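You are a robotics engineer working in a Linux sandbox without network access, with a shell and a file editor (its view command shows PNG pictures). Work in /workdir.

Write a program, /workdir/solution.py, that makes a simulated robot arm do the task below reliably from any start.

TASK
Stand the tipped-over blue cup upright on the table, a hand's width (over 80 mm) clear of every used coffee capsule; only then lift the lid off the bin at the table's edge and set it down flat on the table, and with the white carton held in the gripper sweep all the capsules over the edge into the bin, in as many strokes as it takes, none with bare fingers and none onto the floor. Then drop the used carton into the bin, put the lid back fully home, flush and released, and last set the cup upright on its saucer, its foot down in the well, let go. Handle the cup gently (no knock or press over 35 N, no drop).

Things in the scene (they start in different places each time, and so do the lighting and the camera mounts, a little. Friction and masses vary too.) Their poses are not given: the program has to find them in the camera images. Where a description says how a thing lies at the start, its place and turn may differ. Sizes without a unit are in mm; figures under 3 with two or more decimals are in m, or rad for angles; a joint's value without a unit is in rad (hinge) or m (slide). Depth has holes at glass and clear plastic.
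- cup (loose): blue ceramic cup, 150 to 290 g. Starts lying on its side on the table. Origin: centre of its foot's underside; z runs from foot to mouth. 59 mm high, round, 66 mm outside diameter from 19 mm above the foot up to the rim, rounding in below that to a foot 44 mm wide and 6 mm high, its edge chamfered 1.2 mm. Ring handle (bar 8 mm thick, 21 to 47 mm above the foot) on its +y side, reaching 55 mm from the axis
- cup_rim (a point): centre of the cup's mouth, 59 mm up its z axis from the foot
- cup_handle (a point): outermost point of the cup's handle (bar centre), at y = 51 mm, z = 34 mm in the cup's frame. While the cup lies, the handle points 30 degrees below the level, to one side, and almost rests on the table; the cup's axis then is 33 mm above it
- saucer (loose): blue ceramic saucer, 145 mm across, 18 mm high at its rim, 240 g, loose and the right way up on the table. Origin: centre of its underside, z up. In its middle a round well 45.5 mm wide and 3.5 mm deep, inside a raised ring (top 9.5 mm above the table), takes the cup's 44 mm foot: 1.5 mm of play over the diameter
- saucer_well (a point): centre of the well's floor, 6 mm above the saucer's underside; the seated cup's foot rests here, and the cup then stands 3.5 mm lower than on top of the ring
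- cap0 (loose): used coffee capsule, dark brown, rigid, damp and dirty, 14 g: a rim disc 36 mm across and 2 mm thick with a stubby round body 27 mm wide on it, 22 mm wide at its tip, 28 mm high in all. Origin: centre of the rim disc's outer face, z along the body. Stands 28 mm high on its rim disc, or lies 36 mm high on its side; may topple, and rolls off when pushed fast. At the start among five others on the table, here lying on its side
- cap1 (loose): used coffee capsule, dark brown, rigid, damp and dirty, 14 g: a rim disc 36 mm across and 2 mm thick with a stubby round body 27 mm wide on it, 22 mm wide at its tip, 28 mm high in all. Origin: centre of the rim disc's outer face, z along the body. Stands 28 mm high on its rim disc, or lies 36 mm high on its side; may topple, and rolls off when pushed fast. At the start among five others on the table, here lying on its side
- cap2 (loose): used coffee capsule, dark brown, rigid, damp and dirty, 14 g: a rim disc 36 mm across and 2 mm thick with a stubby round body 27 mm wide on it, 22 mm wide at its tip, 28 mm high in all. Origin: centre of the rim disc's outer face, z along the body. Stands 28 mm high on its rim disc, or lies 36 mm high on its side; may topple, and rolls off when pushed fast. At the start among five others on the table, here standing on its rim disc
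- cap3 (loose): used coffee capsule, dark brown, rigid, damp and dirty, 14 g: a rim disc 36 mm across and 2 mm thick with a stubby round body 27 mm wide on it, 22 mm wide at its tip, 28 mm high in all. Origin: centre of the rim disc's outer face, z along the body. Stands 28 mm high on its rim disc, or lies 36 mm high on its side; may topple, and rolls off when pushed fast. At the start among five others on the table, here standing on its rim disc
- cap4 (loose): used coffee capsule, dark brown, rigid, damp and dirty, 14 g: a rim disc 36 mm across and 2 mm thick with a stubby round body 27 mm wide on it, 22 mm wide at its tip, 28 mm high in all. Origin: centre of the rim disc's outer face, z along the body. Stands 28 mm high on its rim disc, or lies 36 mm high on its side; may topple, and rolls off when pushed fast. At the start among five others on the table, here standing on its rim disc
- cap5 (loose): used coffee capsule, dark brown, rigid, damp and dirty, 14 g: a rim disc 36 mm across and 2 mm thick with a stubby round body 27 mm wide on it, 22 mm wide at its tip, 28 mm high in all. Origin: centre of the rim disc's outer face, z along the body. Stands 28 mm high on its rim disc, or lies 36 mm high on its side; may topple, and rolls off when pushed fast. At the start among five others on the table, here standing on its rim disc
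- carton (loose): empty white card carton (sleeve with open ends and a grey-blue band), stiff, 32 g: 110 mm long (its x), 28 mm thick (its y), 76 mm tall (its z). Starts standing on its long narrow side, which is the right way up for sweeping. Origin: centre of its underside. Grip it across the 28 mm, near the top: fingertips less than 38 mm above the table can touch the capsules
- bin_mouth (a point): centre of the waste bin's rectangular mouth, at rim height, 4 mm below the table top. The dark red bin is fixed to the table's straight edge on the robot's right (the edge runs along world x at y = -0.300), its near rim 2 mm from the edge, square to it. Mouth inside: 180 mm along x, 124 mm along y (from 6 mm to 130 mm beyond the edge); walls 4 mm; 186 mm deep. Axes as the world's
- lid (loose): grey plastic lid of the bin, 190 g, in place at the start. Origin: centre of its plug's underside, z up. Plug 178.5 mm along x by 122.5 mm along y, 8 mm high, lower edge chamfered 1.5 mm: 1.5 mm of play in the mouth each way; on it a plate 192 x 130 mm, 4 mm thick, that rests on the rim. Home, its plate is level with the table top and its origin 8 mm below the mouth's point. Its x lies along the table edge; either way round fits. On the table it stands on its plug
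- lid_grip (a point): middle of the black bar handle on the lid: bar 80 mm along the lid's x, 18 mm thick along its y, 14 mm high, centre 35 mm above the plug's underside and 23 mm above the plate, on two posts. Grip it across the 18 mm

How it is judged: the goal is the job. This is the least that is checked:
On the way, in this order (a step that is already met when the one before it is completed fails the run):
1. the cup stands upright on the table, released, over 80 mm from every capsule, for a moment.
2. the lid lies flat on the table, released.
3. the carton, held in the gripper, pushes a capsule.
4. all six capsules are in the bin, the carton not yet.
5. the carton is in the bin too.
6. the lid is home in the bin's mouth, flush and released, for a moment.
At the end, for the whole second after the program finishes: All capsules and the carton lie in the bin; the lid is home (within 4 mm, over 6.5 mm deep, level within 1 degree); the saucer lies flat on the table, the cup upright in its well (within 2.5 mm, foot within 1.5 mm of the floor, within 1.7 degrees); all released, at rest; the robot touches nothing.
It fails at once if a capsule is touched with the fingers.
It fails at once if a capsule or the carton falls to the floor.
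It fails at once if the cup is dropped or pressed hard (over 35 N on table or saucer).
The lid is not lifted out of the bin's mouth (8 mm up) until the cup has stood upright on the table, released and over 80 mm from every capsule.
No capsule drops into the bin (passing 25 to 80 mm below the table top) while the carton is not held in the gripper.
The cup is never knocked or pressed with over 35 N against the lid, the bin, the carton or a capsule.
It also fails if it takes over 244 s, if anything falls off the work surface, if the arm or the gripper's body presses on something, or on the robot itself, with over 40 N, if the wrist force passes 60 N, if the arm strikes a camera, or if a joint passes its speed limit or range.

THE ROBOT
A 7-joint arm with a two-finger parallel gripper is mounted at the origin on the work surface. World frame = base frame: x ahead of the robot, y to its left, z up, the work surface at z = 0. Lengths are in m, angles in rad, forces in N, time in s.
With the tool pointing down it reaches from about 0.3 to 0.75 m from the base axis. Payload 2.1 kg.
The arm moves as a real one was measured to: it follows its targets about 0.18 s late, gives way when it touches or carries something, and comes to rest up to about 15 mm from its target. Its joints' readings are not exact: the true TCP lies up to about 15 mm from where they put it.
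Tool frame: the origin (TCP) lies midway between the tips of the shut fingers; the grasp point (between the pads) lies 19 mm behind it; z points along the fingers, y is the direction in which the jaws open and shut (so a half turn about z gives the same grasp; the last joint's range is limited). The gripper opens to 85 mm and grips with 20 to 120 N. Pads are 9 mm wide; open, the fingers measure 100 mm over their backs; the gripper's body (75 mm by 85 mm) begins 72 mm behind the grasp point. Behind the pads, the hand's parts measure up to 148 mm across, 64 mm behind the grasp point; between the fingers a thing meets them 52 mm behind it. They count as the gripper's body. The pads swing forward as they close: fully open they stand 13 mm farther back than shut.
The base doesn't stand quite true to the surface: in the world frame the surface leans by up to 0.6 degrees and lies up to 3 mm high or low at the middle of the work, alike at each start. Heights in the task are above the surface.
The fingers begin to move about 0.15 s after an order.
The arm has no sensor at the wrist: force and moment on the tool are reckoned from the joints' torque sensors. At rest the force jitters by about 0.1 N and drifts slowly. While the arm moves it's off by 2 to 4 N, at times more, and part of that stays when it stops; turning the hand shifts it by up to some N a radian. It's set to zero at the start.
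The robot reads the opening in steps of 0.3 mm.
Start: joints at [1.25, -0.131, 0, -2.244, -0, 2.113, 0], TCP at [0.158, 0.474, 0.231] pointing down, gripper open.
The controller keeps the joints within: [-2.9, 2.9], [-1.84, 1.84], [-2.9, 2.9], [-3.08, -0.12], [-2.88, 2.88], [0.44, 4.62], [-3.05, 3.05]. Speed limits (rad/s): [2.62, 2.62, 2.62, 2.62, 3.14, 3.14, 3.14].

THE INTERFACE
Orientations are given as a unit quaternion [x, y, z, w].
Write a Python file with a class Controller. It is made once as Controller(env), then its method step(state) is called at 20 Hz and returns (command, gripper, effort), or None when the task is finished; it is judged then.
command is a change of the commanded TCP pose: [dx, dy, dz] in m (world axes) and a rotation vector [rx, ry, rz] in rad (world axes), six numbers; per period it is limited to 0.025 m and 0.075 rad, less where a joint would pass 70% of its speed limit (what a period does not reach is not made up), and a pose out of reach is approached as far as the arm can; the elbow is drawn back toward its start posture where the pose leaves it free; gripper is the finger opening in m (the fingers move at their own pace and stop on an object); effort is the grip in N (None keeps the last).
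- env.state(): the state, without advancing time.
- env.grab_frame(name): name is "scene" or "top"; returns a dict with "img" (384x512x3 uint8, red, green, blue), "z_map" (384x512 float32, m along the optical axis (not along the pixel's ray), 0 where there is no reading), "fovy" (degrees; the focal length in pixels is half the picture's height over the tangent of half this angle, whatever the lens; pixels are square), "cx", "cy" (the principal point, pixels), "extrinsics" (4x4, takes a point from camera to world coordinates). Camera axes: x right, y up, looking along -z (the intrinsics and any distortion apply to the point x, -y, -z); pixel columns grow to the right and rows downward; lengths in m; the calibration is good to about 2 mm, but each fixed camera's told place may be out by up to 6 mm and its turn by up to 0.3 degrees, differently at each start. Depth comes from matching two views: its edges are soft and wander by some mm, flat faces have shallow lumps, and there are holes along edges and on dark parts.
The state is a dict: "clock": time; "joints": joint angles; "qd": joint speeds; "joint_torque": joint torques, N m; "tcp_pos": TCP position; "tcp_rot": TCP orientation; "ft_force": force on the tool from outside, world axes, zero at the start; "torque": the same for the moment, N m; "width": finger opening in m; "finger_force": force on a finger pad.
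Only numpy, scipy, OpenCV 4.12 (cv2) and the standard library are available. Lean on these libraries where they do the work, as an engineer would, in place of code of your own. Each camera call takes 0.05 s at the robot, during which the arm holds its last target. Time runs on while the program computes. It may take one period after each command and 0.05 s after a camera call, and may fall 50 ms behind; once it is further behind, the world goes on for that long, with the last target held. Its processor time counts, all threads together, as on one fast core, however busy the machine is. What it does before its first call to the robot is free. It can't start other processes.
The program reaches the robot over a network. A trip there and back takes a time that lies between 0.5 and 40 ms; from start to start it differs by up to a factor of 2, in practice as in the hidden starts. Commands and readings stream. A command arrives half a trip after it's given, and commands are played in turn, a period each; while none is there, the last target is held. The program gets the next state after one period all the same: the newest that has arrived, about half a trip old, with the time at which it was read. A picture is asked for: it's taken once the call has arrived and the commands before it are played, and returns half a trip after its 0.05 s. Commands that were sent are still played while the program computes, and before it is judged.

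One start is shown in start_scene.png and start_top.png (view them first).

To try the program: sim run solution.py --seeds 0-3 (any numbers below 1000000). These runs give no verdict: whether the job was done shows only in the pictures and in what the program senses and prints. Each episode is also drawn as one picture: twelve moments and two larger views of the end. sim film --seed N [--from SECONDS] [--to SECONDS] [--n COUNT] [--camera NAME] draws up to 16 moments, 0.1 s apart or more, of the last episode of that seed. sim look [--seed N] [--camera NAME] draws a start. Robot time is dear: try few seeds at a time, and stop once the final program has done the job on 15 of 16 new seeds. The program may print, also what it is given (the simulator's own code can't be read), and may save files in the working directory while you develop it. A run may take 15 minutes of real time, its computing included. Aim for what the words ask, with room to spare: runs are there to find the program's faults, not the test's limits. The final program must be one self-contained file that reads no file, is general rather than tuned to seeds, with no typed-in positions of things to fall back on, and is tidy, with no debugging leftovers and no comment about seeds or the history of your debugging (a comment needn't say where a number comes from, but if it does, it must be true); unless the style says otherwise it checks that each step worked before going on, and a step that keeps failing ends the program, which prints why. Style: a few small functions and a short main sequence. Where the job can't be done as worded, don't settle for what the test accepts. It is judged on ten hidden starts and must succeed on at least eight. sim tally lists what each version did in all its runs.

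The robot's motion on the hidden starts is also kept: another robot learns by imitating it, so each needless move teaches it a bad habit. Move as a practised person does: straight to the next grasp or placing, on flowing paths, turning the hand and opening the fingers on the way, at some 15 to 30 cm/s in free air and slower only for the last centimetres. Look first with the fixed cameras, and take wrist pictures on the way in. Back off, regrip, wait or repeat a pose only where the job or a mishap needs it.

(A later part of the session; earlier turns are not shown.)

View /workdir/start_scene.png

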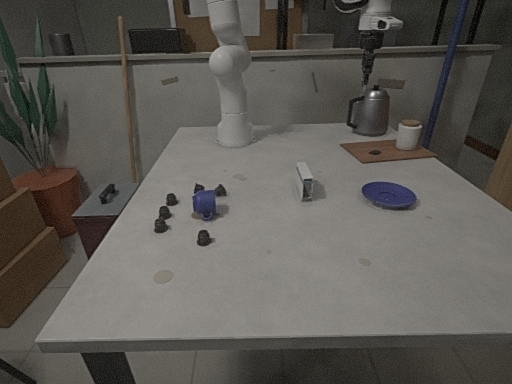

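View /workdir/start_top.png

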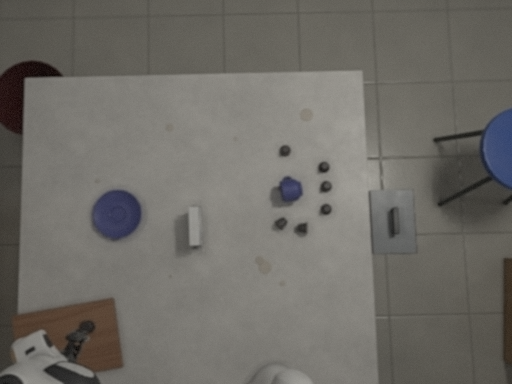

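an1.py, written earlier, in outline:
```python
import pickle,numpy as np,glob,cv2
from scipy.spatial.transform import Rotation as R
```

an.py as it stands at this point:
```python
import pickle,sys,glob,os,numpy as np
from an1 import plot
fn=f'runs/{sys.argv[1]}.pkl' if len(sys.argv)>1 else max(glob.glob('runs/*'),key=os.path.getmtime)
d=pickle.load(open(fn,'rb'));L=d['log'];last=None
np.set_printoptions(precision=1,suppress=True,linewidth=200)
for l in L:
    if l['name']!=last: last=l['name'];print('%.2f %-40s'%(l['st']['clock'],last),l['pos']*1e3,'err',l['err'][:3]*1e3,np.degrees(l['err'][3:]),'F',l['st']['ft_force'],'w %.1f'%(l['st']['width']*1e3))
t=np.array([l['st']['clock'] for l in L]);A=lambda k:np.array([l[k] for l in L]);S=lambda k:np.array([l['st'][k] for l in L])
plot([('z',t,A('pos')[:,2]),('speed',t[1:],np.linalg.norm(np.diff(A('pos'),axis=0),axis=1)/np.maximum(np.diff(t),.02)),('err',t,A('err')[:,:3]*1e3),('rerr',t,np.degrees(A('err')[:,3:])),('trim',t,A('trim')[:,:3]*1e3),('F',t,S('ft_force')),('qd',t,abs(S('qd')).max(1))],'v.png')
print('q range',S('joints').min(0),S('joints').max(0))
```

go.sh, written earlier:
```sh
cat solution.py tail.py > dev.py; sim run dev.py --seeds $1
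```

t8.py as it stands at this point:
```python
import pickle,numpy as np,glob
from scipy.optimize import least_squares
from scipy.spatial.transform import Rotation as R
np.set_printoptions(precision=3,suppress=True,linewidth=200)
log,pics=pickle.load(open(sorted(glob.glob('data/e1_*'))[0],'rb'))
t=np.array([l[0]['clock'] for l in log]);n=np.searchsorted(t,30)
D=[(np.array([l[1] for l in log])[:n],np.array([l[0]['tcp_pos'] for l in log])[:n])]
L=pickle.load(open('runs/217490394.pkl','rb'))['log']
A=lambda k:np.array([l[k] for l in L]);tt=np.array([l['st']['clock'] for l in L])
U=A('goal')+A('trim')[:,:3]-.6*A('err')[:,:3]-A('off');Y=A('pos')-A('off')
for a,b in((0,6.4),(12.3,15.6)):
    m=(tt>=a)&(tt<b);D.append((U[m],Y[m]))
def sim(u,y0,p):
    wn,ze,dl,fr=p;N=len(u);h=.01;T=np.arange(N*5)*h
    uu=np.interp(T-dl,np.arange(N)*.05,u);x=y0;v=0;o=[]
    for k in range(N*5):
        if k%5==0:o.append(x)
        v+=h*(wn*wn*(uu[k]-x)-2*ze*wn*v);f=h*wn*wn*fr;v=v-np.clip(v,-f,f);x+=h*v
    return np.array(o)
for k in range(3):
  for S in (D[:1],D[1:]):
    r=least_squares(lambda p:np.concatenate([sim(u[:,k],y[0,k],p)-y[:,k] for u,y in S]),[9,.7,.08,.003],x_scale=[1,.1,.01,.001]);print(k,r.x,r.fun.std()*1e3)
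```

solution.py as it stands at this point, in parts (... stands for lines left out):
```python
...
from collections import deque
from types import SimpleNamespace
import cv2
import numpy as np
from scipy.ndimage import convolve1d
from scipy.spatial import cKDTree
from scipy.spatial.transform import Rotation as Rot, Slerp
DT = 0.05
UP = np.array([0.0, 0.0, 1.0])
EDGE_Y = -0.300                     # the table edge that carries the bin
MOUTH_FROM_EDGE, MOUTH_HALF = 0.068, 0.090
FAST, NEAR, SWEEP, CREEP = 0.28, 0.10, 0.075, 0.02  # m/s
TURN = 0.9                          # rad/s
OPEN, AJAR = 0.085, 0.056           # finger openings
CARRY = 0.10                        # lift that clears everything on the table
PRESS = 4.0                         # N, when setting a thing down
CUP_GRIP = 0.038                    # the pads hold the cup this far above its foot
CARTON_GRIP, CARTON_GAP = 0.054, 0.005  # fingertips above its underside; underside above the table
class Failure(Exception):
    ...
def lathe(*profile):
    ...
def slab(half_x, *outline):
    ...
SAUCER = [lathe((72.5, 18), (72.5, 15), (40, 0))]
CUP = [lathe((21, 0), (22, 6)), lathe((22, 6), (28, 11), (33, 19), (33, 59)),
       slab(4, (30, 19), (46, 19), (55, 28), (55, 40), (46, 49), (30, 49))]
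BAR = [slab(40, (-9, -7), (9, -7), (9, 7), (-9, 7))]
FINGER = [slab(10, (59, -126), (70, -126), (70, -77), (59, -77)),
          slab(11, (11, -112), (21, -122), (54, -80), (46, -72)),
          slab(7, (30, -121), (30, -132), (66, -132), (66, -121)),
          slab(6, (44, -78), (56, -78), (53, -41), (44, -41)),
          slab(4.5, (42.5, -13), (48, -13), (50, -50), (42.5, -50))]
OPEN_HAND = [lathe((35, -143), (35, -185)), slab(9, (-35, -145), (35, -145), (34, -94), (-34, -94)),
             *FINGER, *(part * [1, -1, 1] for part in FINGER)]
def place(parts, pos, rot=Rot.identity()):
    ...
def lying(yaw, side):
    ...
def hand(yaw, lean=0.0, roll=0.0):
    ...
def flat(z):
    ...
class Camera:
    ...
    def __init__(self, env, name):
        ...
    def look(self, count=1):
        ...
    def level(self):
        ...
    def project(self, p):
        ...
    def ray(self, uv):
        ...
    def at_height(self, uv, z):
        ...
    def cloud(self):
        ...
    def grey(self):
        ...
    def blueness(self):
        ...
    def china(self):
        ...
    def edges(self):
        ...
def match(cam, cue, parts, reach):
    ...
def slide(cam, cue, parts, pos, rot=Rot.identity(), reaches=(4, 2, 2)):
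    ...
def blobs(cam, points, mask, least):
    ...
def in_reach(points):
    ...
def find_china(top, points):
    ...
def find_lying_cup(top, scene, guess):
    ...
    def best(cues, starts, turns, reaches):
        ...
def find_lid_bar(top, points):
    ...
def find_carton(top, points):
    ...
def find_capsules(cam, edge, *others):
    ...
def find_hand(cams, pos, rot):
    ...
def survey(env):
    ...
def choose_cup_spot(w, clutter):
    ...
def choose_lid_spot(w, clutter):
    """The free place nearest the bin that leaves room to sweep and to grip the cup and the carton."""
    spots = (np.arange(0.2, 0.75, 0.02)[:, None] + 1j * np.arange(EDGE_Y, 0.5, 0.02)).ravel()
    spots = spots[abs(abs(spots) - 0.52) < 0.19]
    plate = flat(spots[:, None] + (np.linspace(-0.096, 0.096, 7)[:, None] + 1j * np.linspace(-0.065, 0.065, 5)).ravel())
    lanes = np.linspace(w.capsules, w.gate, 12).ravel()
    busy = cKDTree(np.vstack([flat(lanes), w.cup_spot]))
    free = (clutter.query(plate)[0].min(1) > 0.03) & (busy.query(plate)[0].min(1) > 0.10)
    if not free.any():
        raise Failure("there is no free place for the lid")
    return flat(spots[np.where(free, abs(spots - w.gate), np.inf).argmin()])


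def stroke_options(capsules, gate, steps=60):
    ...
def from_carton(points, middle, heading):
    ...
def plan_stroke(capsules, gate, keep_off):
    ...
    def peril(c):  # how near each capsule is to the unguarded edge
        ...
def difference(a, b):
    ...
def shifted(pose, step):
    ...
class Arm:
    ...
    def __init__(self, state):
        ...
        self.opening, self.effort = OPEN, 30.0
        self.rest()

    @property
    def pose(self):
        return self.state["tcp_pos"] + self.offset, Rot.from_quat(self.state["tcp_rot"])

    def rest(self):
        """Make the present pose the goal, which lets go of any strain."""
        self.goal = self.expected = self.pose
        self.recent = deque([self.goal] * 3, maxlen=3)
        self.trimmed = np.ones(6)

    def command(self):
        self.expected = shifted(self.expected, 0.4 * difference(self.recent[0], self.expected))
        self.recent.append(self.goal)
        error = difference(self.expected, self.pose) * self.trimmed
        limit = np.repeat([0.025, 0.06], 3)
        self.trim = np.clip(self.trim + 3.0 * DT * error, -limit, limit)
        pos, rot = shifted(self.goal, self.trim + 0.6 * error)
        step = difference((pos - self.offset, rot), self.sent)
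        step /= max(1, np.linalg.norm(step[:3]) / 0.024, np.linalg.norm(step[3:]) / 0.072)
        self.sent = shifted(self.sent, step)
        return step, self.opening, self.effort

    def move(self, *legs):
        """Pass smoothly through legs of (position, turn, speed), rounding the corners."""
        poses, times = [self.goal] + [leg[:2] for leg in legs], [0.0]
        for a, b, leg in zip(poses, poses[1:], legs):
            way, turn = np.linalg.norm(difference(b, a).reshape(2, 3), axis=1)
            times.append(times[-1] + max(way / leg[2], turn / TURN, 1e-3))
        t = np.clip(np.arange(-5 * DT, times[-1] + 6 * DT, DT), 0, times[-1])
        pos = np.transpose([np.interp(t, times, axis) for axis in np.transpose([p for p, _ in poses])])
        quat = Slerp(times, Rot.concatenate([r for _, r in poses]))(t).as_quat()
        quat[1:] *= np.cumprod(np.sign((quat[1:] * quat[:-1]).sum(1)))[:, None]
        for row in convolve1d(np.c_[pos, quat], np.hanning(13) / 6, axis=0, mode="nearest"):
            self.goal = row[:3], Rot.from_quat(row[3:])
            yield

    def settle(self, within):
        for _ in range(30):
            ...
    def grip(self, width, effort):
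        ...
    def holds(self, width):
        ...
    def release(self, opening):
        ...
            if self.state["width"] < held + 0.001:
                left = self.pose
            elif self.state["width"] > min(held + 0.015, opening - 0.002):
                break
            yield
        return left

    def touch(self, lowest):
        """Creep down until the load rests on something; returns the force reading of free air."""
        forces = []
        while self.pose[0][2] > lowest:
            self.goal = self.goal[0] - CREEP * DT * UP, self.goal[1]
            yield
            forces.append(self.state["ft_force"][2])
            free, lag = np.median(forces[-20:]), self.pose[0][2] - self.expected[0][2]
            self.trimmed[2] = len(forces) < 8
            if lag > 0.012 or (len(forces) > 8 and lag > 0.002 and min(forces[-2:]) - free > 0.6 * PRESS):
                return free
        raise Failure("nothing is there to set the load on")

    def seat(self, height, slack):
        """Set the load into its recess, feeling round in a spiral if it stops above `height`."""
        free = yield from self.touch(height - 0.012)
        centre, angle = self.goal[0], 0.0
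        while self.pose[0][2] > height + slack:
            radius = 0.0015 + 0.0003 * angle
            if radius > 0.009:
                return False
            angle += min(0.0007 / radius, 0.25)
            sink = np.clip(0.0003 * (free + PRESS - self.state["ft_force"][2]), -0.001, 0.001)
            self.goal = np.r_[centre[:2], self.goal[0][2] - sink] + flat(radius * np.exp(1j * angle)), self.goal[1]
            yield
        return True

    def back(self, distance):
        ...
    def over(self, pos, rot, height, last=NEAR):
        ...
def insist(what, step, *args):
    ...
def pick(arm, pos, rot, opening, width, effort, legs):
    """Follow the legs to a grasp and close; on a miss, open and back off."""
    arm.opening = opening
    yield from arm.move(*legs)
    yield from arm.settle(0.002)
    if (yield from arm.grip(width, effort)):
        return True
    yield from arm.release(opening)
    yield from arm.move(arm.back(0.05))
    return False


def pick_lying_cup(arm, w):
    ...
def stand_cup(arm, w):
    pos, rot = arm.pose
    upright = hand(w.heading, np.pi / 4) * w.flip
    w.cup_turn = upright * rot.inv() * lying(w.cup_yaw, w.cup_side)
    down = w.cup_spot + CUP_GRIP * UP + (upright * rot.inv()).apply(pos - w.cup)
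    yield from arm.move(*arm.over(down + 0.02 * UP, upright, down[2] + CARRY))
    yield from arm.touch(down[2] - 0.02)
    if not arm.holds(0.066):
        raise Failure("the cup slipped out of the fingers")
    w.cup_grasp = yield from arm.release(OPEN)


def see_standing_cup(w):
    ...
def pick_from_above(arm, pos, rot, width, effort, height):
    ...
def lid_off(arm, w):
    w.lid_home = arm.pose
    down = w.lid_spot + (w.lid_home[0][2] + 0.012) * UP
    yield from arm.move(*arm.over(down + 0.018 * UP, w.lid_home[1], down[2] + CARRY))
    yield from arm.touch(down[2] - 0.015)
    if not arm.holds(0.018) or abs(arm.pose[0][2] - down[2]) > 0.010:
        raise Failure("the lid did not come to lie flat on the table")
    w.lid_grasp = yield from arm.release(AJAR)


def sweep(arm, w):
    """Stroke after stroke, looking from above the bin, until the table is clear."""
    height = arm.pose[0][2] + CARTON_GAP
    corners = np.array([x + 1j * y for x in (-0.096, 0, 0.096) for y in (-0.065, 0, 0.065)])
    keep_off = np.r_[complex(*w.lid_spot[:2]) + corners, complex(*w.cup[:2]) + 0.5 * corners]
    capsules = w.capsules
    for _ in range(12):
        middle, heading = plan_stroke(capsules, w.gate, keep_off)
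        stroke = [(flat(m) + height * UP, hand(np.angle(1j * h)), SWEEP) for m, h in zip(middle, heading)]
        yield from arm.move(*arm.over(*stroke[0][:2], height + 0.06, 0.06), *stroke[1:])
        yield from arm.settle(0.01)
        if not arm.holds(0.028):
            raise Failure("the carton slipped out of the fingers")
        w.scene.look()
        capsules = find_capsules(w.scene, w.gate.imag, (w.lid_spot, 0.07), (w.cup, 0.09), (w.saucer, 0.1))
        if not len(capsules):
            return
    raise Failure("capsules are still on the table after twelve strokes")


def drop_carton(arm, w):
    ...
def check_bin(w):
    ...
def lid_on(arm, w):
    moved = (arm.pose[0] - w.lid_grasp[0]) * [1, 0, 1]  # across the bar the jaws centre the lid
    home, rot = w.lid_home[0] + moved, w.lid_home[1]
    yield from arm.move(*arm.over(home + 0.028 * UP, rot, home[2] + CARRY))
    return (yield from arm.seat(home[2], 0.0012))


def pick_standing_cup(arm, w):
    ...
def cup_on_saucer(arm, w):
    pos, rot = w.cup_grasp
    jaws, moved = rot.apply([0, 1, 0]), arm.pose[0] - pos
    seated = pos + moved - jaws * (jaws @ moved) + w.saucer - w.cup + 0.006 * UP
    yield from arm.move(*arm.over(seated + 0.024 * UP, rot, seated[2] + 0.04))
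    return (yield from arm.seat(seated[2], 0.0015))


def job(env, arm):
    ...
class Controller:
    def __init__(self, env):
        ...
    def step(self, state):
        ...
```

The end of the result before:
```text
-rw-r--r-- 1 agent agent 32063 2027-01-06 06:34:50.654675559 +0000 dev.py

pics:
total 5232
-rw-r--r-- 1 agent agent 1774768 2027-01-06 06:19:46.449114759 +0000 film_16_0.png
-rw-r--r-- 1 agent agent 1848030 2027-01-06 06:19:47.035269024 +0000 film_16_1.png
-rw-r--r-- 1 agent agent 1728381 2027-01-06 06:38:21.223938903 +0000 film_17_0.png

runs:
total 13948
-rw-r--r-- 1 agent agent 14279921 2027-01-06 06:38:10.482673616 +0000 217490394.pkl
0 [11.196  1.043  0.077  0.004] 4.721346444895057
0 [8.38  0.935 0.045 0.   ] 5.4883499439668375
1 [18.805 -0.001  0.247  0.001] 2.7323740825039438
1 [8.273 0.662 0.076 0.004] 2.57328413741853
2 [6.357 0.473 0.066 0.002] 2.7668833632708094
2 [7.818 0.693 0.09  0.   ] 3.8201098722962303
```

```bash
cd /workdir; cat > t9.py <<'E'
import numpy as np
from scipy.optimize import minimize
from scipy.ndimage import convolve1d
from an1 import plot
PL=np.array([(6.4,.47,.07,.002),(7.8,.65,.09,.002),(8.3,.66,.076,.004),(8.4,.9,.06,.005),(11,1.,.08,.004),(6,.5,.09,.003)]).T
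def ref(W):
    times=np.cumsum([0,.3,.25,.27,1.5,.2,.14,.25,.5]);z=[0,0,.025,.1,.1,.045,.02,0.0,0]
    t=np.arange(0,times[-1],.05);g=convolve1d(np.interp(t,times,z),np.hanning(W)/np.hanning(W).sum(),mode='nearest')
    return np.r_[g,g[-1]-.001*np.arange(30),np.full(20,g[-1]-.03)]
def run(p,W=15):
    ki,kp,kd,w,z,dl=p;g=ref(W);wn,ze,D,fr=PL;x=np.zeros(6);v=x*0;I=x*0;el=x*0;e=0;ev=0;U=np.zeros((len(g)*5+20,6));E=[];X=[]
    for k,gk in enumerate(g):
        ev+=.05*(w*w*(np.interp(k-dl,np.arange(len(g)),g)-e)-2*z*w*ev);e+=.05*ev
        err=e-x;I+=ki*.05*err;u=gk+I+kp*err+kd*(err-el)/.05;el=err;E.append(-err);X.append(x.copy())
        for j in range(5):
            n=k*5+j+20;U[n]=U[k*5+19]+(u-U[k*5+19])*(j+1)/5
            ud=U[n-np.rint((D-.04)*100).astype(int),range(6)]-.004*(k>8)
            v+=.01*(wn*wn*(ud-x)-2*ze*wn*v);f=.01*wn*wn*fr;v-=np.clip(v,-f,f);x=x+.01*v
    return np.array(E),np.array(X),g
def cost(p):
    E,X,g=run(p);return (E**2).mean()*1e6+6*(E[-52:]**2).mean()*1e6
for p in([3,.6,0,7.5,.7,2],[3,.5,.05,7.5,.7,2],[3,.6,.08,7.5,.7,2],[4,.8,.1,7.5,.7,2],[2,.2,0,7.5,.7,2]):print(p,cost(p))
r=minimize(lambda q:cost([3.5,.7,.1,*q]),[7.5,.7,2],method='Nelder-Mead',options=dict(maxfev=100));print(r.x,r.fun)
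r2=minimize(lambda q:cost([*q,*r.x]),[3.5,.7,.1],method='Nelder-Mead',options=dict(maxfev=100));print(r2.x,r2.fun)
S=[]
for p in([3,.6,0,*r.x],[3.5,.7,.1,*r.x],[*r2.x,*r.x]):
    E,X,g=run(p);t=np.arange(len(g))*.05;S+=[('E',t,E*1e3),('X',t,np.c_[X,g])]
plot(S,'v.png',1200,180)
E
python3 t9.py
```

View /workdir/v.png

```text
[3, 0.6, 0, 7.5, 0.7, 2] 28.28743120962831
[3, 0.5, 0.05, 7.5, 0.7, 2] 21.025993532976166
[3, 0.6, 0.08, 7.5, 0.7, 2] 14.873536933718421
[4, 0.8, 0.1, 7.5, 0.7, 2] 11.374302568319855
[2, 0.2, 0, 7.5, 0.7, 2] 43.990493467871445
[6.8 0.6 2.8] 6.845481155307578
[4.  1.9 0.2] 1.9178372636601368
```

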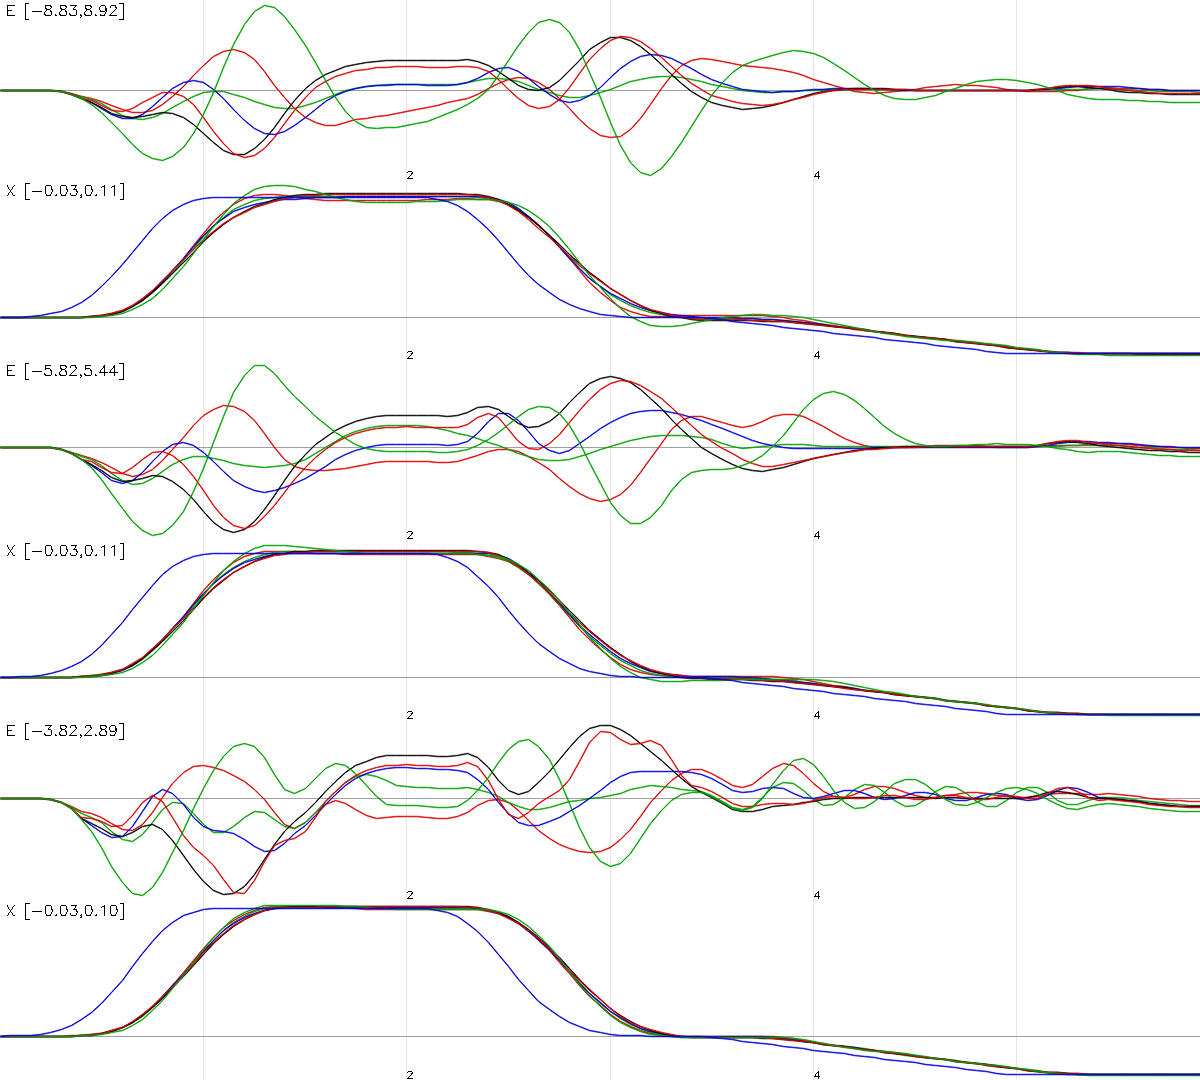

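```bash
cd /workdir; python3 - <<'E'
import pickle,numpy as np
L=pickle.load(open('runs/217490394.pkl','rb'))['log'];print(np.unique(np.round(np.diff([l['st']['clock'] for l in L]),4),return_counts=True))
s=open('solution.py').read()
def rep(a,b):
    global s
    assert a in s,a
    s=s.replace(a,b)
def between(a,b,new):
    global s
    i=s.index(a);j=s.index(b,i);s=s[:i]+new+s[j:]
between("    def rest(self):","    def move(",'''    def rest(self):
        """Make the present pose the goal, which lets go of any strain."""
        self.goal = self.expected = self.pose
        self.recent = deque([self.goal] * 3, maxlen=3)
        self.speed, self.error, self.trimmed = np.zeros(6), np.zeros(6), np.ones(6)

    def command(self):
        """The goal plus a PID term on the gap to a frictionless, unloaded model of the arm."""
        self.speed += DT * (46 * difference(self.recent[0], self.expected) - 8 * self.speed)
        self.expected = shifted(self.expected, DT * self.speed)
        self.recent.append(self.goal)
        error = difference(self.expected, self.pose) * self.trimmed
        change, self.error = (error - self.error) * self.trimmed, error
        limit = np.repeat([0.02, 0.06], 3)
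        self.trim = np.clip(self.trim + 3.0 * DT * error, -limit, limit)
        pos, rot = shifted(self.goal, self.trim + np.repeat([0.7, 0.4], 3) * error + np.repeat([1.8, 0], 3) * change)
        step = difference((pos - self.offset, rot), self.sent)
        step /= max(1, np.linalg.norm(step[:3]) / 0.024, np.linalg.norm(step[3:]) / 0.072)
        self.sent = shifted(self.sent, step)
        return step, self.opening, self.effort

''')
rep("np.arange(-5 * DT, times[-1] + 6 * DT, DT)","np.arange(-4 * DT, times[-1] + 7 * DT, DT)")
rep("np.hanning(13) / 6","np.hanning(15) / 7")
rep('''            self.goal = row[:3], Rot.from_quat(row[3:])
            yield
''','''            self.goal = row[:3], Rot.from_quat(row[3:])
            yield
            if np.linalg.norm(self.state["ft_force"]) > 25:
                raise Failure("the hand ran into something")
''')
between("    def touch(","        centre, angle =",'''    def touch(self, legs):
        """Follow the legs, then creep down until the load rests; returns the force reading of free air."""
        (pos, rot, _), forces = legs[-1], deque(maxlen=20)
        for _ in self.move(*legs, (pos - 0.045 * UP, rot, CREEP)):
            yield
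            forces.append(self.state["ft_force"][2])
            free, lag = np.median(forces), -self.error[2]
            creeping = np.linalg.norm((self.goal[0] - pos)[:2]) < 0.001 and self.goal[0][2] < pos[2] - 0.005
            if creeping and (lag > 0.008 or lag > 0.001 and min(forces[-1], forces[-2]) > free + 0.6 * PRESS):
                return free
        raise Failure("nothing is there to set the load on")

    def seat(self, legs, height, slack):
        """Set the load into its recess, feeling round in a spiral if it stops above `height`."""
        free = yield from self.touch(legs)
        self.trimmed[2] = 0
''')
rep('''    yield from arm.move(*arm.over(down + 0.02 * UP, upright, down[2] + CARRY))
    yield from arm.touch(down[2] - 0.02)
''','''    yield from arm.touch(arm.over(down + 0.018 * UP, upright, down[2] + CARRY))
''')
rep('''    yield from arm.move(*arm.over(down + 0.018 * UP, w.lid_home[1], down[2] + CARRY))
    yield from arm.touch(down[2] - 0.015)
''','''    yield from arm.touch(arm.over(down + 0.016 * UP, w.lid_home[1], down[2] + CARRY))
''')
rep('''    yield from arm.move(*arm.over(home + 0.028 * UP, rot, home[2] + CARRY))
    return (yield from arm.seat(home[2], 0.0012))''','''    return (yield from arm.seat(arm.over(home + 0.026 * UP, rot, home[2] + CARRY), home[2], 0.0012))''')
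rep('''    yield from arm.move(*arm.over(seated + 0.024 * UP, rot, seated[2] + 0.04))
    return (yield from arm.seat(seated[2], 0.0015))''','''    return (yield from arm.seat(arm.over(seated + 0.022 * UP, rot, seated[2] + 0.04), seated[2], 0.0015))''')
rep('''    arm.opening = opening
    yield from arm.move(*legs)
''','''    start = arm.pose[0]
    for _ in arm.move(*legs):
        if np.linalg.norm(arm.pose[0] - start) > 0.07:  # clear of what was let go
            arm.opening = opening
        yield
''')
rep("height + 0.06, 0.06)","height + 0.07, 0.06)")
rep("abs(abs(spots) - 0.52) < 0.19","abs(abs(spots) - 0.515) < 0.195")
rep("busy.query(plate)[0].min(1) > 0.10","busy.query(plate)[0].min(1) > 0.09")
open('solution.py','w').write(s)
E
time sh go.sh 0; python3 an.py
```

```text
(array([0.05  , 0.1667, 0.5333]), array([608,   1,   1]))
seed 0: ran (73.57 s, 0.23 s of it while the program computed)
  peaks (forces smoothed over 0.04 s; joint_speed as a share of its limit): {'wrist_N': 6.9, 'joint_speed': 0.53}
  printed:
    tag 217822656 strokes [6, 4, 2] off [-1.8  7.6  2.9]
    lid_on touch 5.3 end 1.3 search 2.85s xyerr [2.2 0.1] moved [-3.3 -0.3]
    cup_on_saucer touch -0.1 end -0.1 search 0.00s xyerr [-0.4  0.3] moved [0. 0.]
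seed 0 drawn, picture: /workdir/pics/film_18_0.png
1 run
0.00 pick_lying_cup/move                      [157.6 474.3 230.1] err [0. 0. 0.] [0. 0. 0.] F [0. 0. 0.] w 85.3
3.72 pick_lying_cup/settle                    [555.1 -49.5  77.3] err [3.1 4.  3.8] [-0.3  0.7  0.4] F [-1.  -1.1 -4.8] w 84.9
3.97 pick_lying_cup/pick                      [551.2 -45.7  74.1] err [0. 0. 0.] [0. 0. 0.] F [-1.5 -1.4 -4.3] w 84.9
5.68 pick_lying_cup/pick/settle               [ 541.8 -104.6   20.5] err [0.7 1.8 1.3] [-0.  0.  0.] F [-0.6 -2.  -3.8] w 84.9
5.78 pick_lying_cup/pick/grip                 [ 541.1 -106.1   19. ] err [0.2 1.4 0.9] [-0.1 -0.   0. ] F [-0.5 -1.8 -3.9] w 84.9
6.28 stand_cup/touch                          [ 541.5 -107.1   19.1] err [0. 0. 0.] [0. 0. 0.] F [-0.5 -0.9 -3.6] w 64.7
10.68 stand_cup/release                        [551.4 319.6  24. ] err [0. 0. 0.] [0. 0. 0.] F [-1.3 -1.3  4.6] w 64.7
10.98 pick_from_above/pick                     [552.6 320.6  23.9] err [ 1.1  1.  -0.1] [ 0.3 -0.3 -0. ] F [-1.1 -1.   3.9] w 83.9
15.08 pick_from_above/pick/settle              [ 505.5 -369.4   13.3] err [ 1.9 -2.3  2.2] [-0.   0.2 -0.4] F [ 3.  -3.9 -0.7] w 55.9
16.53 pick_from_above/pick/grip                [ 503.4 -368.1   10.4] err [-0.2 -0.8 -0.6] [ 0.  0. -0.] F [ 2.9 -3.6 -0.7] w 55.9
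17.13 lid_off/touch                            [ 503.7 -369.9   10.9] err [0. 0. 0.] [0. 0. 0.] F [ 2.6 -4.1 -0.2] w 15.8
21.41 lid_off/release                          [642.   38.7  21.8] err [0. 0. 0.] [0. 0. 0.] F [ 2.2 -2.9  1.5] w 15.8
21.71 pick_from_above/pick                     [642.6  37.6  21.6] err [ 0.6 -1.  -0.2] [-0.3 -0.1  0. ] F [ 3.2 -3.1 -0.4] w 35.4
24.06 pick_from_above/pick/settle              [411.7 134.9  55.2] err [-5.5 -1.6  1.1] [ 0.3  0.1 -0.1] F [ 3.  -3.2 -2.5] w 55.9
24.46 pick_from_above/pick/grip                [416.  137.2  54.8] err [-1.5  0.8  1.1] [ 0.4 -0.   0. ] F [ 3.5 -3.8 -1.3] w 55.9
25.01 sweep/move                               [416.4 137.7  54.6] err [0. 0. 0.] [0. 0. 0.] F [ 2.8 -3.2 -1.2] w 25.9
31.61 sweep/settle                             [ 522.1 -315.5   62.9] err [-1.7  3.3  3.3] [-0.3 -0.6 -0.7] F [ 3.  -3.6 -0.4] w 25.9
32.06 sweep/move                               [ 524.2 -319.8   60.2] err [0.6 0.8 0.6] [-0.2 -0.3  0.1] F [ 3.5 -3.5 -0.1] w 25.9
39.58 sweep/settle                             [ 503.9 -317.8   58.6] err [ 0.3  1.  -0.9] [-0.1  0.2 -0.1] F [ 3.7 -2.3 -1. ] w 25.9
39.67 sweep/move                               [ 504.3 -319.5   59. ] err [ 0.6  1.1 -0.6] [-0.1  0.1 -0.1] F [ 3.1 -2.3 -0.1] w 25.9
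47.49 sweep/settle                             [ 504.2 -317.4   58.9] err [ 0.7  1.4 -0.7] [0.  0.  0.7] F [ 3.1 -3.6 -0.7] w 25.9
47.59 drop_carton/move                         [ 504.2 -319.5   59. ] err [ 0.5  1.  -0.6] [-0.   0.   0.6] F [ 3.2 -3.3 -0.7] w 25.9
48.86 drop_carton/release                      [ 504.6 -369.5   22.9] err [0. 0. 0.] [0. 0. 0.] F [ 3.6 -2.5 -0.1] w 25.9
49.16 pick_from_above/pick                     [ 508.2 -369.8   20.8] err [ 3.6 -0.3 -2.1] [-0.1 -0.4  0.2] F [ 2.8 -2.4  0.4] w 45.8
52.11 pick_from_above/pick/settle              [643.5  36.6  23.6] err [ 1.3 -2.1  1.7] [-0.   0.3 -0.1] F [ 2.4 -4.7 -2.1] w 55.9
53.16 pick_from_above/pick/grip                [643.8  37.7  21.1] err [ 1.6 -0.8 -0.7] [-0.4 -0.   0.1] F [ 3.4 -4.5 -1.6] w 55.9
53.76 lid_on/seat/touch                        [643.6  37.1  20.9] err [0. 0. 0.] [0. 0. 0.] F [ 2.5 -4.6 -0.3] w 15.8
57.96 lid_on/seat                              [ 507.4 -369.9   15. ] err [ 2.3 -0.1  2.9] [ 0.2 -0.5 -0.1] F [ 2.3 -2.7  2. ] w 15.8
60.81 release                                  [ 504.2 -370.1   10.8] err [0. 0. 0.] [0. 0. 0.] F [ 8.6 -2.5  1.1] w 15.8
61.11 pick_standing_cup/pick                   [ 501.1 -371.6    8.6] err [-3.1 -1.4 -2.1] [-0.1  0.3  0.1] F [ 3.1 -4.2 -0.6] w 35.4
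65.68 pick_standing_cup/pick/settle            [550.7 318.9  24.2] err [-1.2 -0.5 -0.4] [ 0.2  0.1 -0. ] F [-1.4 -0.1  3.2] w 84.9
67.18 pick_standing_cup/pick/grip              [553.6 319.8  22.3] err [ 1.6 -0.2 -1.7] [-0.2 -0.1 -0.2] F [-0.  -1.1  2.7] w 84.9
67.63 cup_on_saucer/seat/touch                 [554.  319.4  22.8] err [0. 0. 0.] [0. 0. 0.] F [-0.2 -1.1  3.7] w 65.0
70.38 release                                  [458.7 435.3  28.9] err [0. 0. 0.] [0. 0. 0.] F [-1.8 -1.1  4.9] w 65.0
70.68 move                                     [459.6 435.9  28.1] err [ 0.8  0.6 -0.8] [ 0.2 -0.1 -0.1] F [-0.8 -0.4  3.5] w 84.2
71.78 settle                                   [446.9 374.7  89.5] err [ 0.8  1.8 -1.1] [ 0.2 -0.4 -0.2] F [-1.3 -1.2  2.3] w 84.9
72.03                                          [444.6 371.6  91.8] err [-1.   1.2 -1.2] [-0.1  0.2  0.2] F [-0.5 -1.4  2.8] w 84.9
q range [-0.6 -0.2 -0.4 -2.7 -0.7  1.9 -2.5] [ 1.3  0.7  0.4 -1.5  1.8  2.8  0.7]

real	3m0.913s
user	0m0.084s
sys	0m0.042s
```

View /workdir/pics/film_18_0.png

View /workdir/v.png

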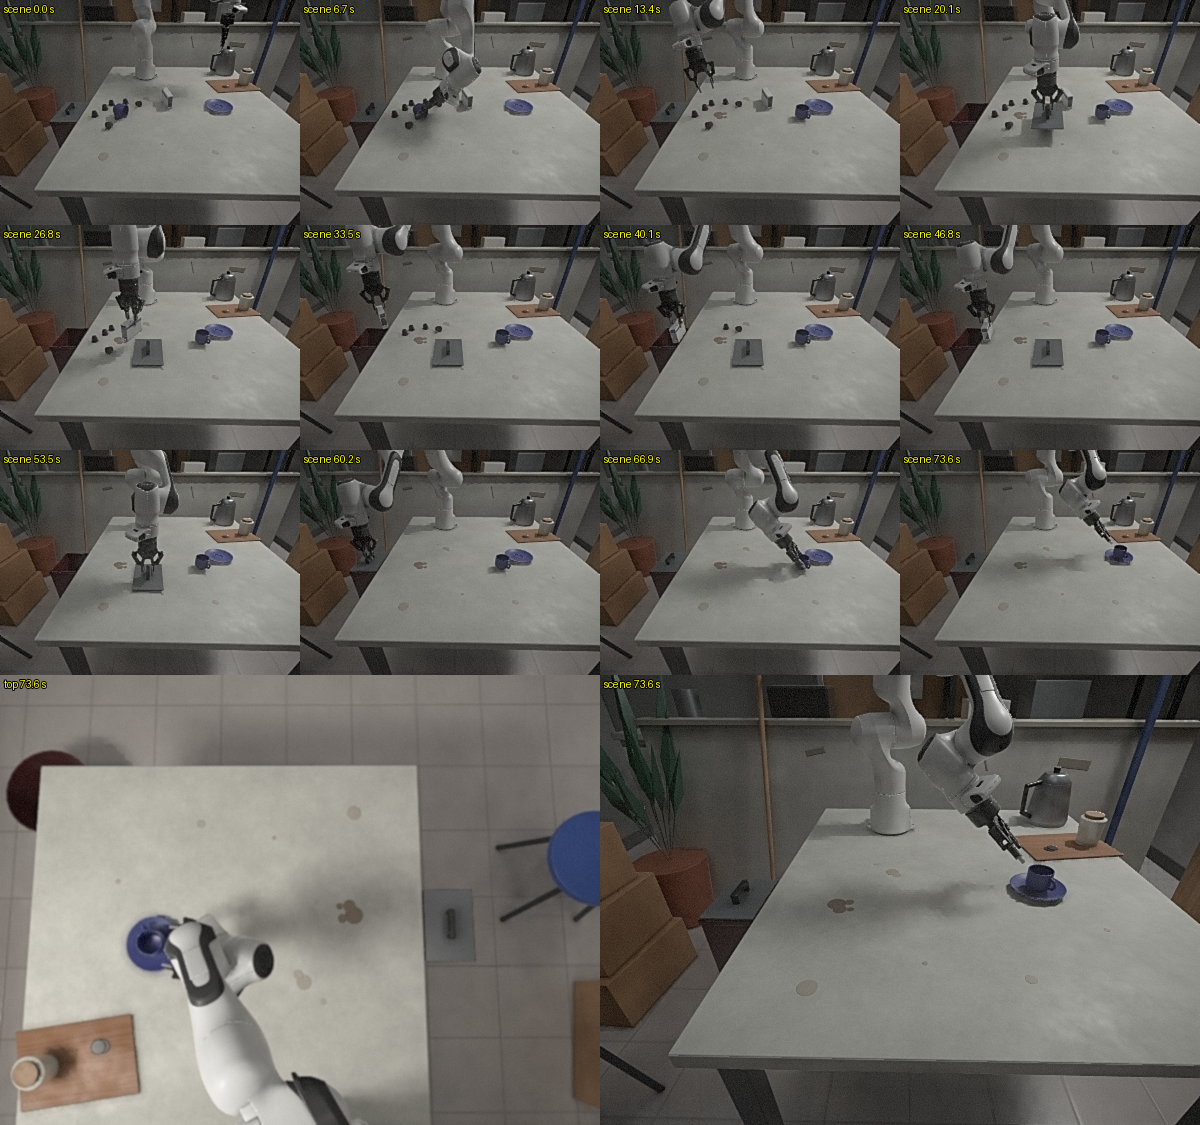

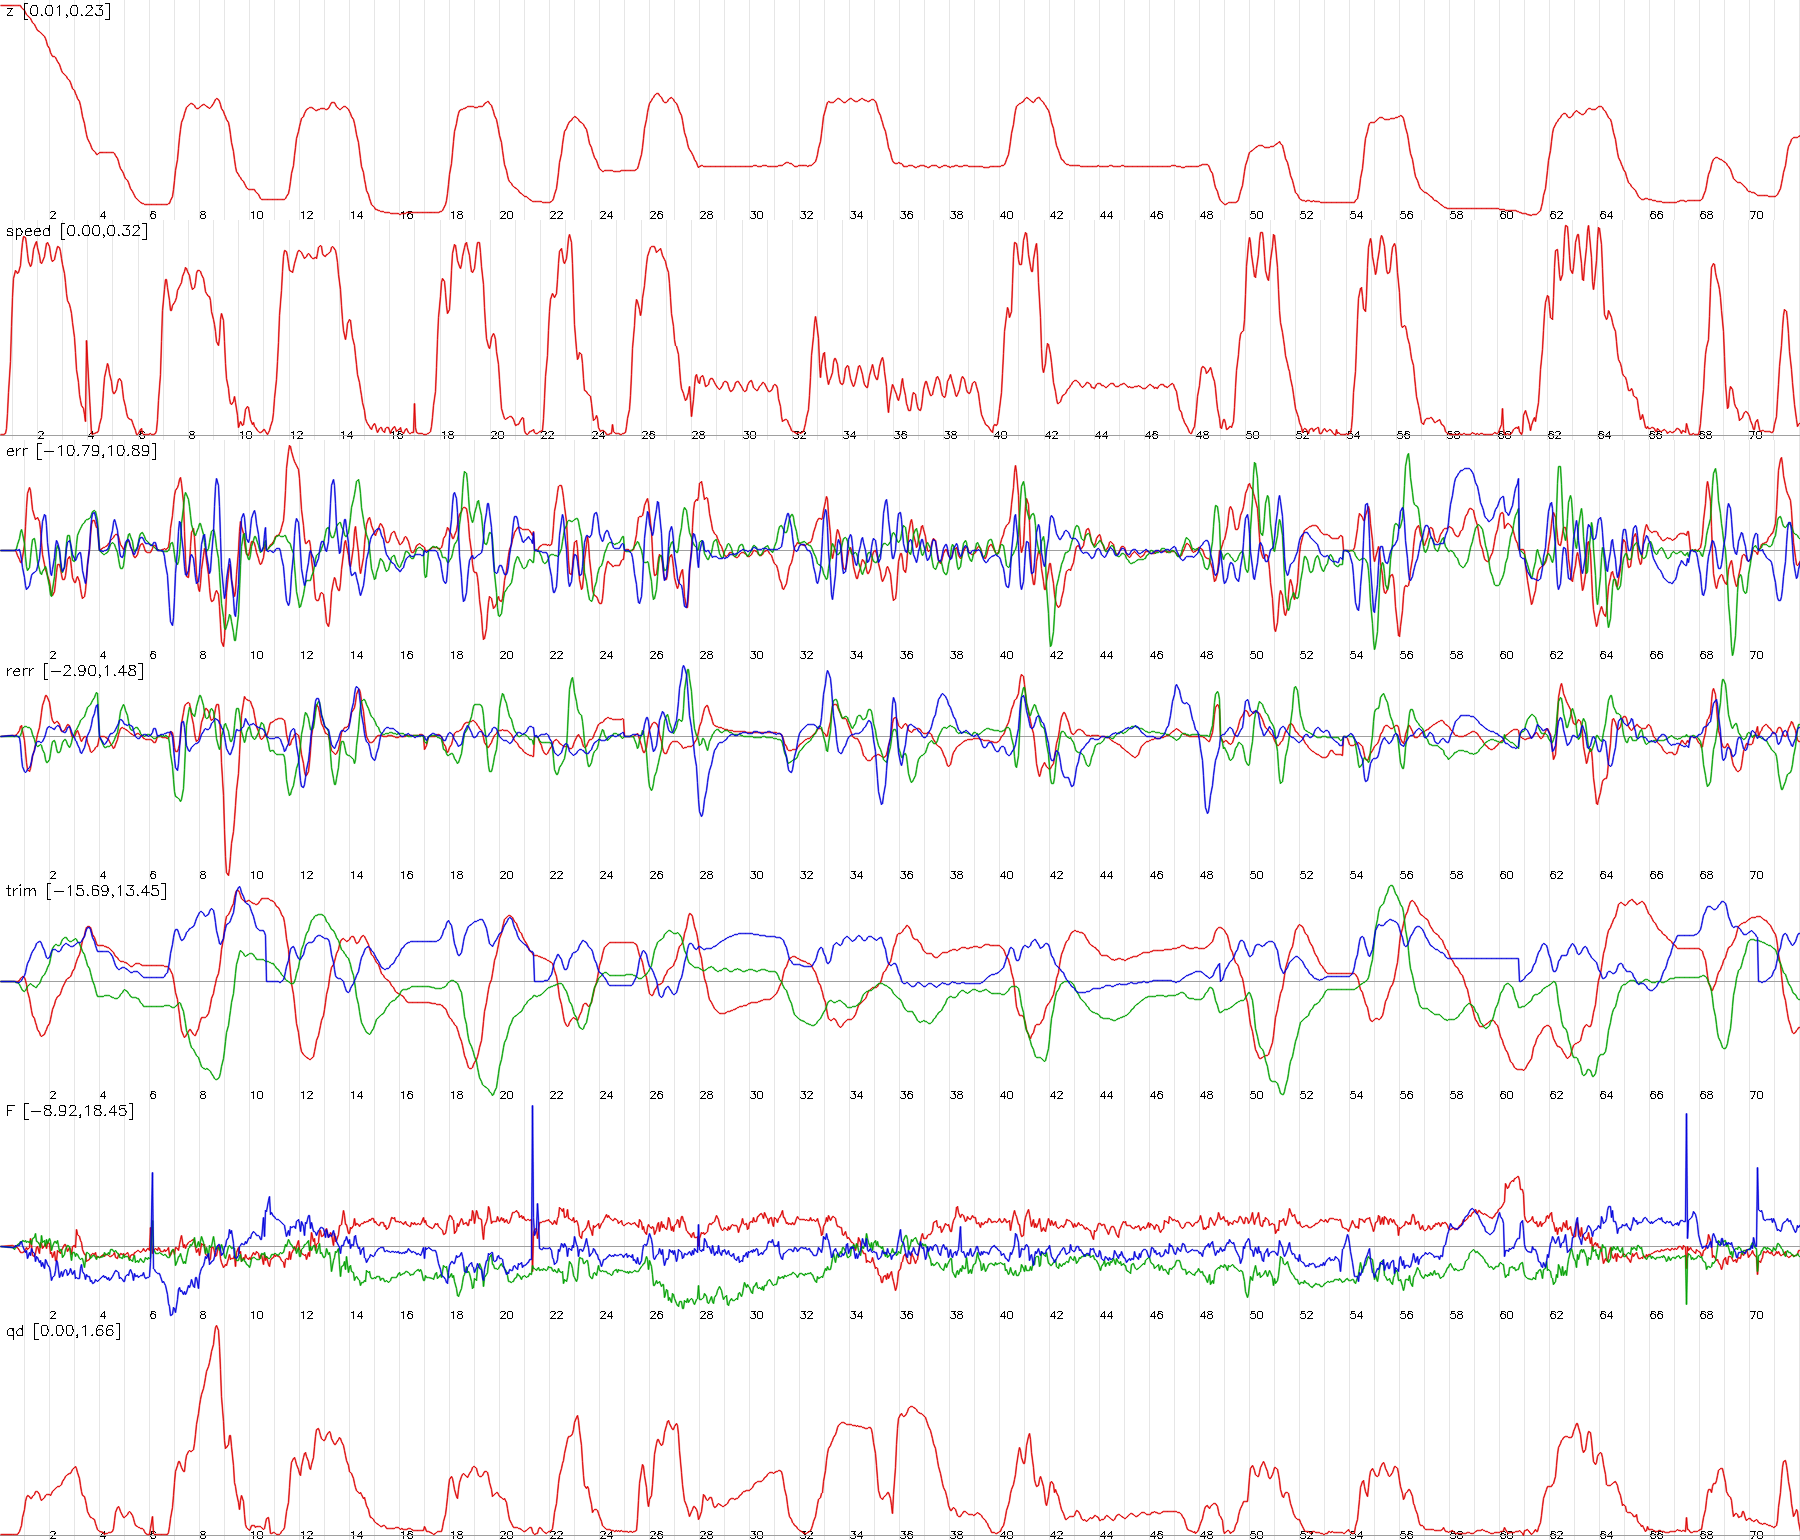

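```bash
cd /workdir; which gcc cc clang; cat > model.py <<'E'
import numpy as np,pickle,glob
from scipy.spatial.transform import Rotation as R
DH=[(0,.333,0),(0,0,-1),(0,.316,1),(.0825,0,1),(-.0825,.384,-1),(0,0,1),(.088,0,1)]
MASS=[4.97,.647,3.23,3.59,1.23,1.67,.74]
COM=[(.004,.002,-.048),(-.003,-.029,.003),(.0275,.039,-.0665),(-.053,.104,.027),(-.012,.041,-.038),(.06,-.014,-.01),(.01,-.004,.062)]
INE=[(.03,.03,.009),(.008,.028,.026),(.037,.036,.011),(.026,.02,.028),(.036,.029,.009),(.002,.004,.005),(.0125,.01,.005)]
def frames(q):
    T=np.eye(4);o=[]
    for (a,d,al),th in zip(DH,q):
        al*=np.pi/2;c,s,ca,sa=np.cos(th),np.sin(th),np.cos(al),np.sin(al)
        T=T@np.array([[c,-s,0,a],[s*ca,c*ca,-sa,-d*sa],[s*sa,c*sa,ca,d*ca],[0,0,0,1]]);o.append(T)
    return np.array(o)
def jac(F,p,n=7):
    Z=F[:,:3,2];J=np.vstack([np.cross(Z,p-F[:,:3,3]).T,Z.T]);J[:,n:]=0;return J
def tcp(F,l=.298): return F[6,:3,3]+l*F[6,:3,2]
def mass(F):
    M=np.zeros((7,7))
    for i in range(7):
        J=jac(F,F[i,:3,:3]@COM[i]+F[i,:3,3],i+1);Rm=F[i,:3,:3]
        M+=MASS[i]*J[:3].T@J[:3]+J[3:].T@Rm@np.diag(INE[i])@Rm.T@J[3:]
    J=jac(F,tcp(F,.16));return M+1.0*J[:3].T@J[:3]+.002*J[3:].T@J[3:]
def ik(q,p,r,n=4):
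    for _ in range(n):
        F=frames(q);e=np.r_[p-tcp(F),(r*R.from_matrix(F[6,:3,:3]).inv()).as_rotvec()];q=q+np.linalg.pinv(jac(F,tcp(F)))@e
    return q
def unpack(P):
    P=np.exp(P);return dict(Kq=P[:,0:7],Dq=P[:,7:14],fr=P[:,14:21],arm=P[:,21:23][:,[0,0,0,0,1,1,1]],Kx=P[:,23:25][:,[0,0,0,1,1,1]],Dx=P[:,25:27][:,[0,0,0,1,1,1]],dl=P[:,27])
P0=np.log(np.r_[40,30,50,25,35,25,10,4,6,5,5,3,2,1,[.8]*4,[.3]*3,.2,.07,400,15,37,2,.05])
def advance(q,v,Q,M,J,p,h=.0125,load=0):
    """Q: (B,4,7) targets per substep"""
    I=np.eye(7);K=p['Kq'][:,:,None]*I+np.einsum('ai,ba,aj->bij',J,p['Kx'],J);D=p['Dq'][:,:,None]*I+np.einsum('ai,ba,aj->bij',J,p['Dx'],J)
    Mm=M+p['arm'][:,:,None]*I;A=Mm+h*D+.5*h*h*K;Ai=np.linalg.inv(A);lim=p['fr']*h;f=np.zeros_like(q)
    for k in range(Q.shape[1]):
        b=np.einsum('bij,bj->bi',Mm,v)+h*(np.einsum('bij,bj->bi',K,Q[:,k]-q)+load)
        w=np.einsum('bij,bj->bi',Ai,b+f)
        for it in range(5):
            for j in range(7):
                n=np.clip(f[:,j]-w[:,j]/Ai[:,j,j],-lim[:,j],lim[:,j]);w+=Ai[:,:,j]*(n-f[:,j])[:,None];f[:,j]=n
        v=w;q=q+h*v
    return q,v
if __name__=='__main__':
    np.set_printoptions(precision=3,suppress=True,linewidth=200)
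    log,_=pickle.load(open(sorted(glob.glob('data/e1_*'))[0],'rb'));t=np.array([l[0]['clock'] for l in log]);n=np.searchsorted(t,40);log=log[:n];t=t[:n]
    qm=np.array([l[0]['joints'] for l in log]);Fs=[frames(q) for q in qm];Ms=[mass(F) for F in Fs];Js=[jac(F,tcp(F,.107)) for F in Fs];Jt=np.array([jac(F,tcp(F)) for F in Fs])
    qd=np.array([ik(qm[min(i+5,n-1)],l[1],R.from_quat(l[2])) for i,l in enumerate(log)])
    W=np.array([1,1,1,.25,.25,.25])*1e3
    def sim(P):
        p=unpack(P);B=len(P);q=np.tile(qm[0],(B,1));v=q*0;o=[]
        for i in range(n):
            o.append(q);s=np.clip(i+(np.arange(4)+1)/4-1-p['dl'][:,None]/.05,0,n-1.001);k=s.astype(int);a=(s-k)[...,None]
            q,v=advance(q,v,qd[k]*(1-a)+qd[k+1]*a,Ms[i],Js[i],p)
        e=np.einsum('nai,nbi->bna',Jt,np.array(o)-qm[:,None])*W;e[:,(t>13.9)&(t<15.6)]=0
        return np.c_[e.reshape(B,-1),(P-P0)*4]
    P=P0.copy()
    for it in range(14):
        r=sim(np.vstack([P,P+.03*np.eye(len(P))]));J=(r[1:]-r[0]).T/.03
        C=np.array([P-np.linalg.solve(J.T@J+l*np.eye(len(P)),J.T@r[0]) for l in(1,10,100,1e3,1e4,1e5)]);c=(sim(C)**2).mean(1);P=C[c.argmin()];print(it,np.sqrt((r[0]**2).mean()),np.sqrt(c.min()),flush=True)
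    print(unpack(P[None]));np.save('P.npy',P)
E
time OMP_NUM_THREADS=1 python3 model.py
```

```text
0 3.1416892084275205 1.5837489708051742
1 1.5837489708051742 1.3073256382265792
2 1.3073256382265792 1.287484083678085
3 1.287484083678085 1.2781651137805603
4 1.2781651137805603 1.2754045437725605
5 1.2754045437725605 1.2747584128383642
6 1.2747584128383642 1.2745579212189002
7 1.2745579212189002 1.2745280147884097
8 1.2745280147884097 1.2745231661257737
9 1.2745231661257737 1.274511760690339
10 1.274511760690339 1.2744698944730515
11 1.2744698944730515 1.2744644269077714
12 1.2744644269077714 1.2744642181006949
13 1.2744642181006949 1.2744641857653995
{'Kq': array([[61.44 , 18.131, 96.406, 37.123, 57.679, 17.972,  7.257]]), 'Dq': array([[10.786,  4.786, 10.68 ,  8.487,  7.028,  1.799,  0.948]]), 'fr': array([[0.474, 0.395, 0.867, 1.194, 1.141, 0.417, 0.365]]), 'arm': array([[0.1 , 0.1 , 0.1 , 0.1 , 0.05, 0.05, 0.05]]), 'Kx': array([[294.963, 294.963, 294.963,  12.053,  12.053,  12.053]]), 'Dx': array([[29.581, 29.581, 29.581,  2.049,  2.049,  2.049]]), 'dl': array([0.065])}
which: no gcc in (/usr/local/sbin:/usr/local/bin:/usr/sbin:/usr/bin:/sbin:/bin)
which: no cc in (/usr/local/sbin:/usr/local/bin:/usr/sbin:/usr/bin:/sbin:/bin)
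which: no clang in (/usr/local/sbin:/usr/local/bin:/usr/sbin:/usr/bin:/sbin:/bin)

real	1m34.635s
user	1m34.171s
sys	0m0.316s
```

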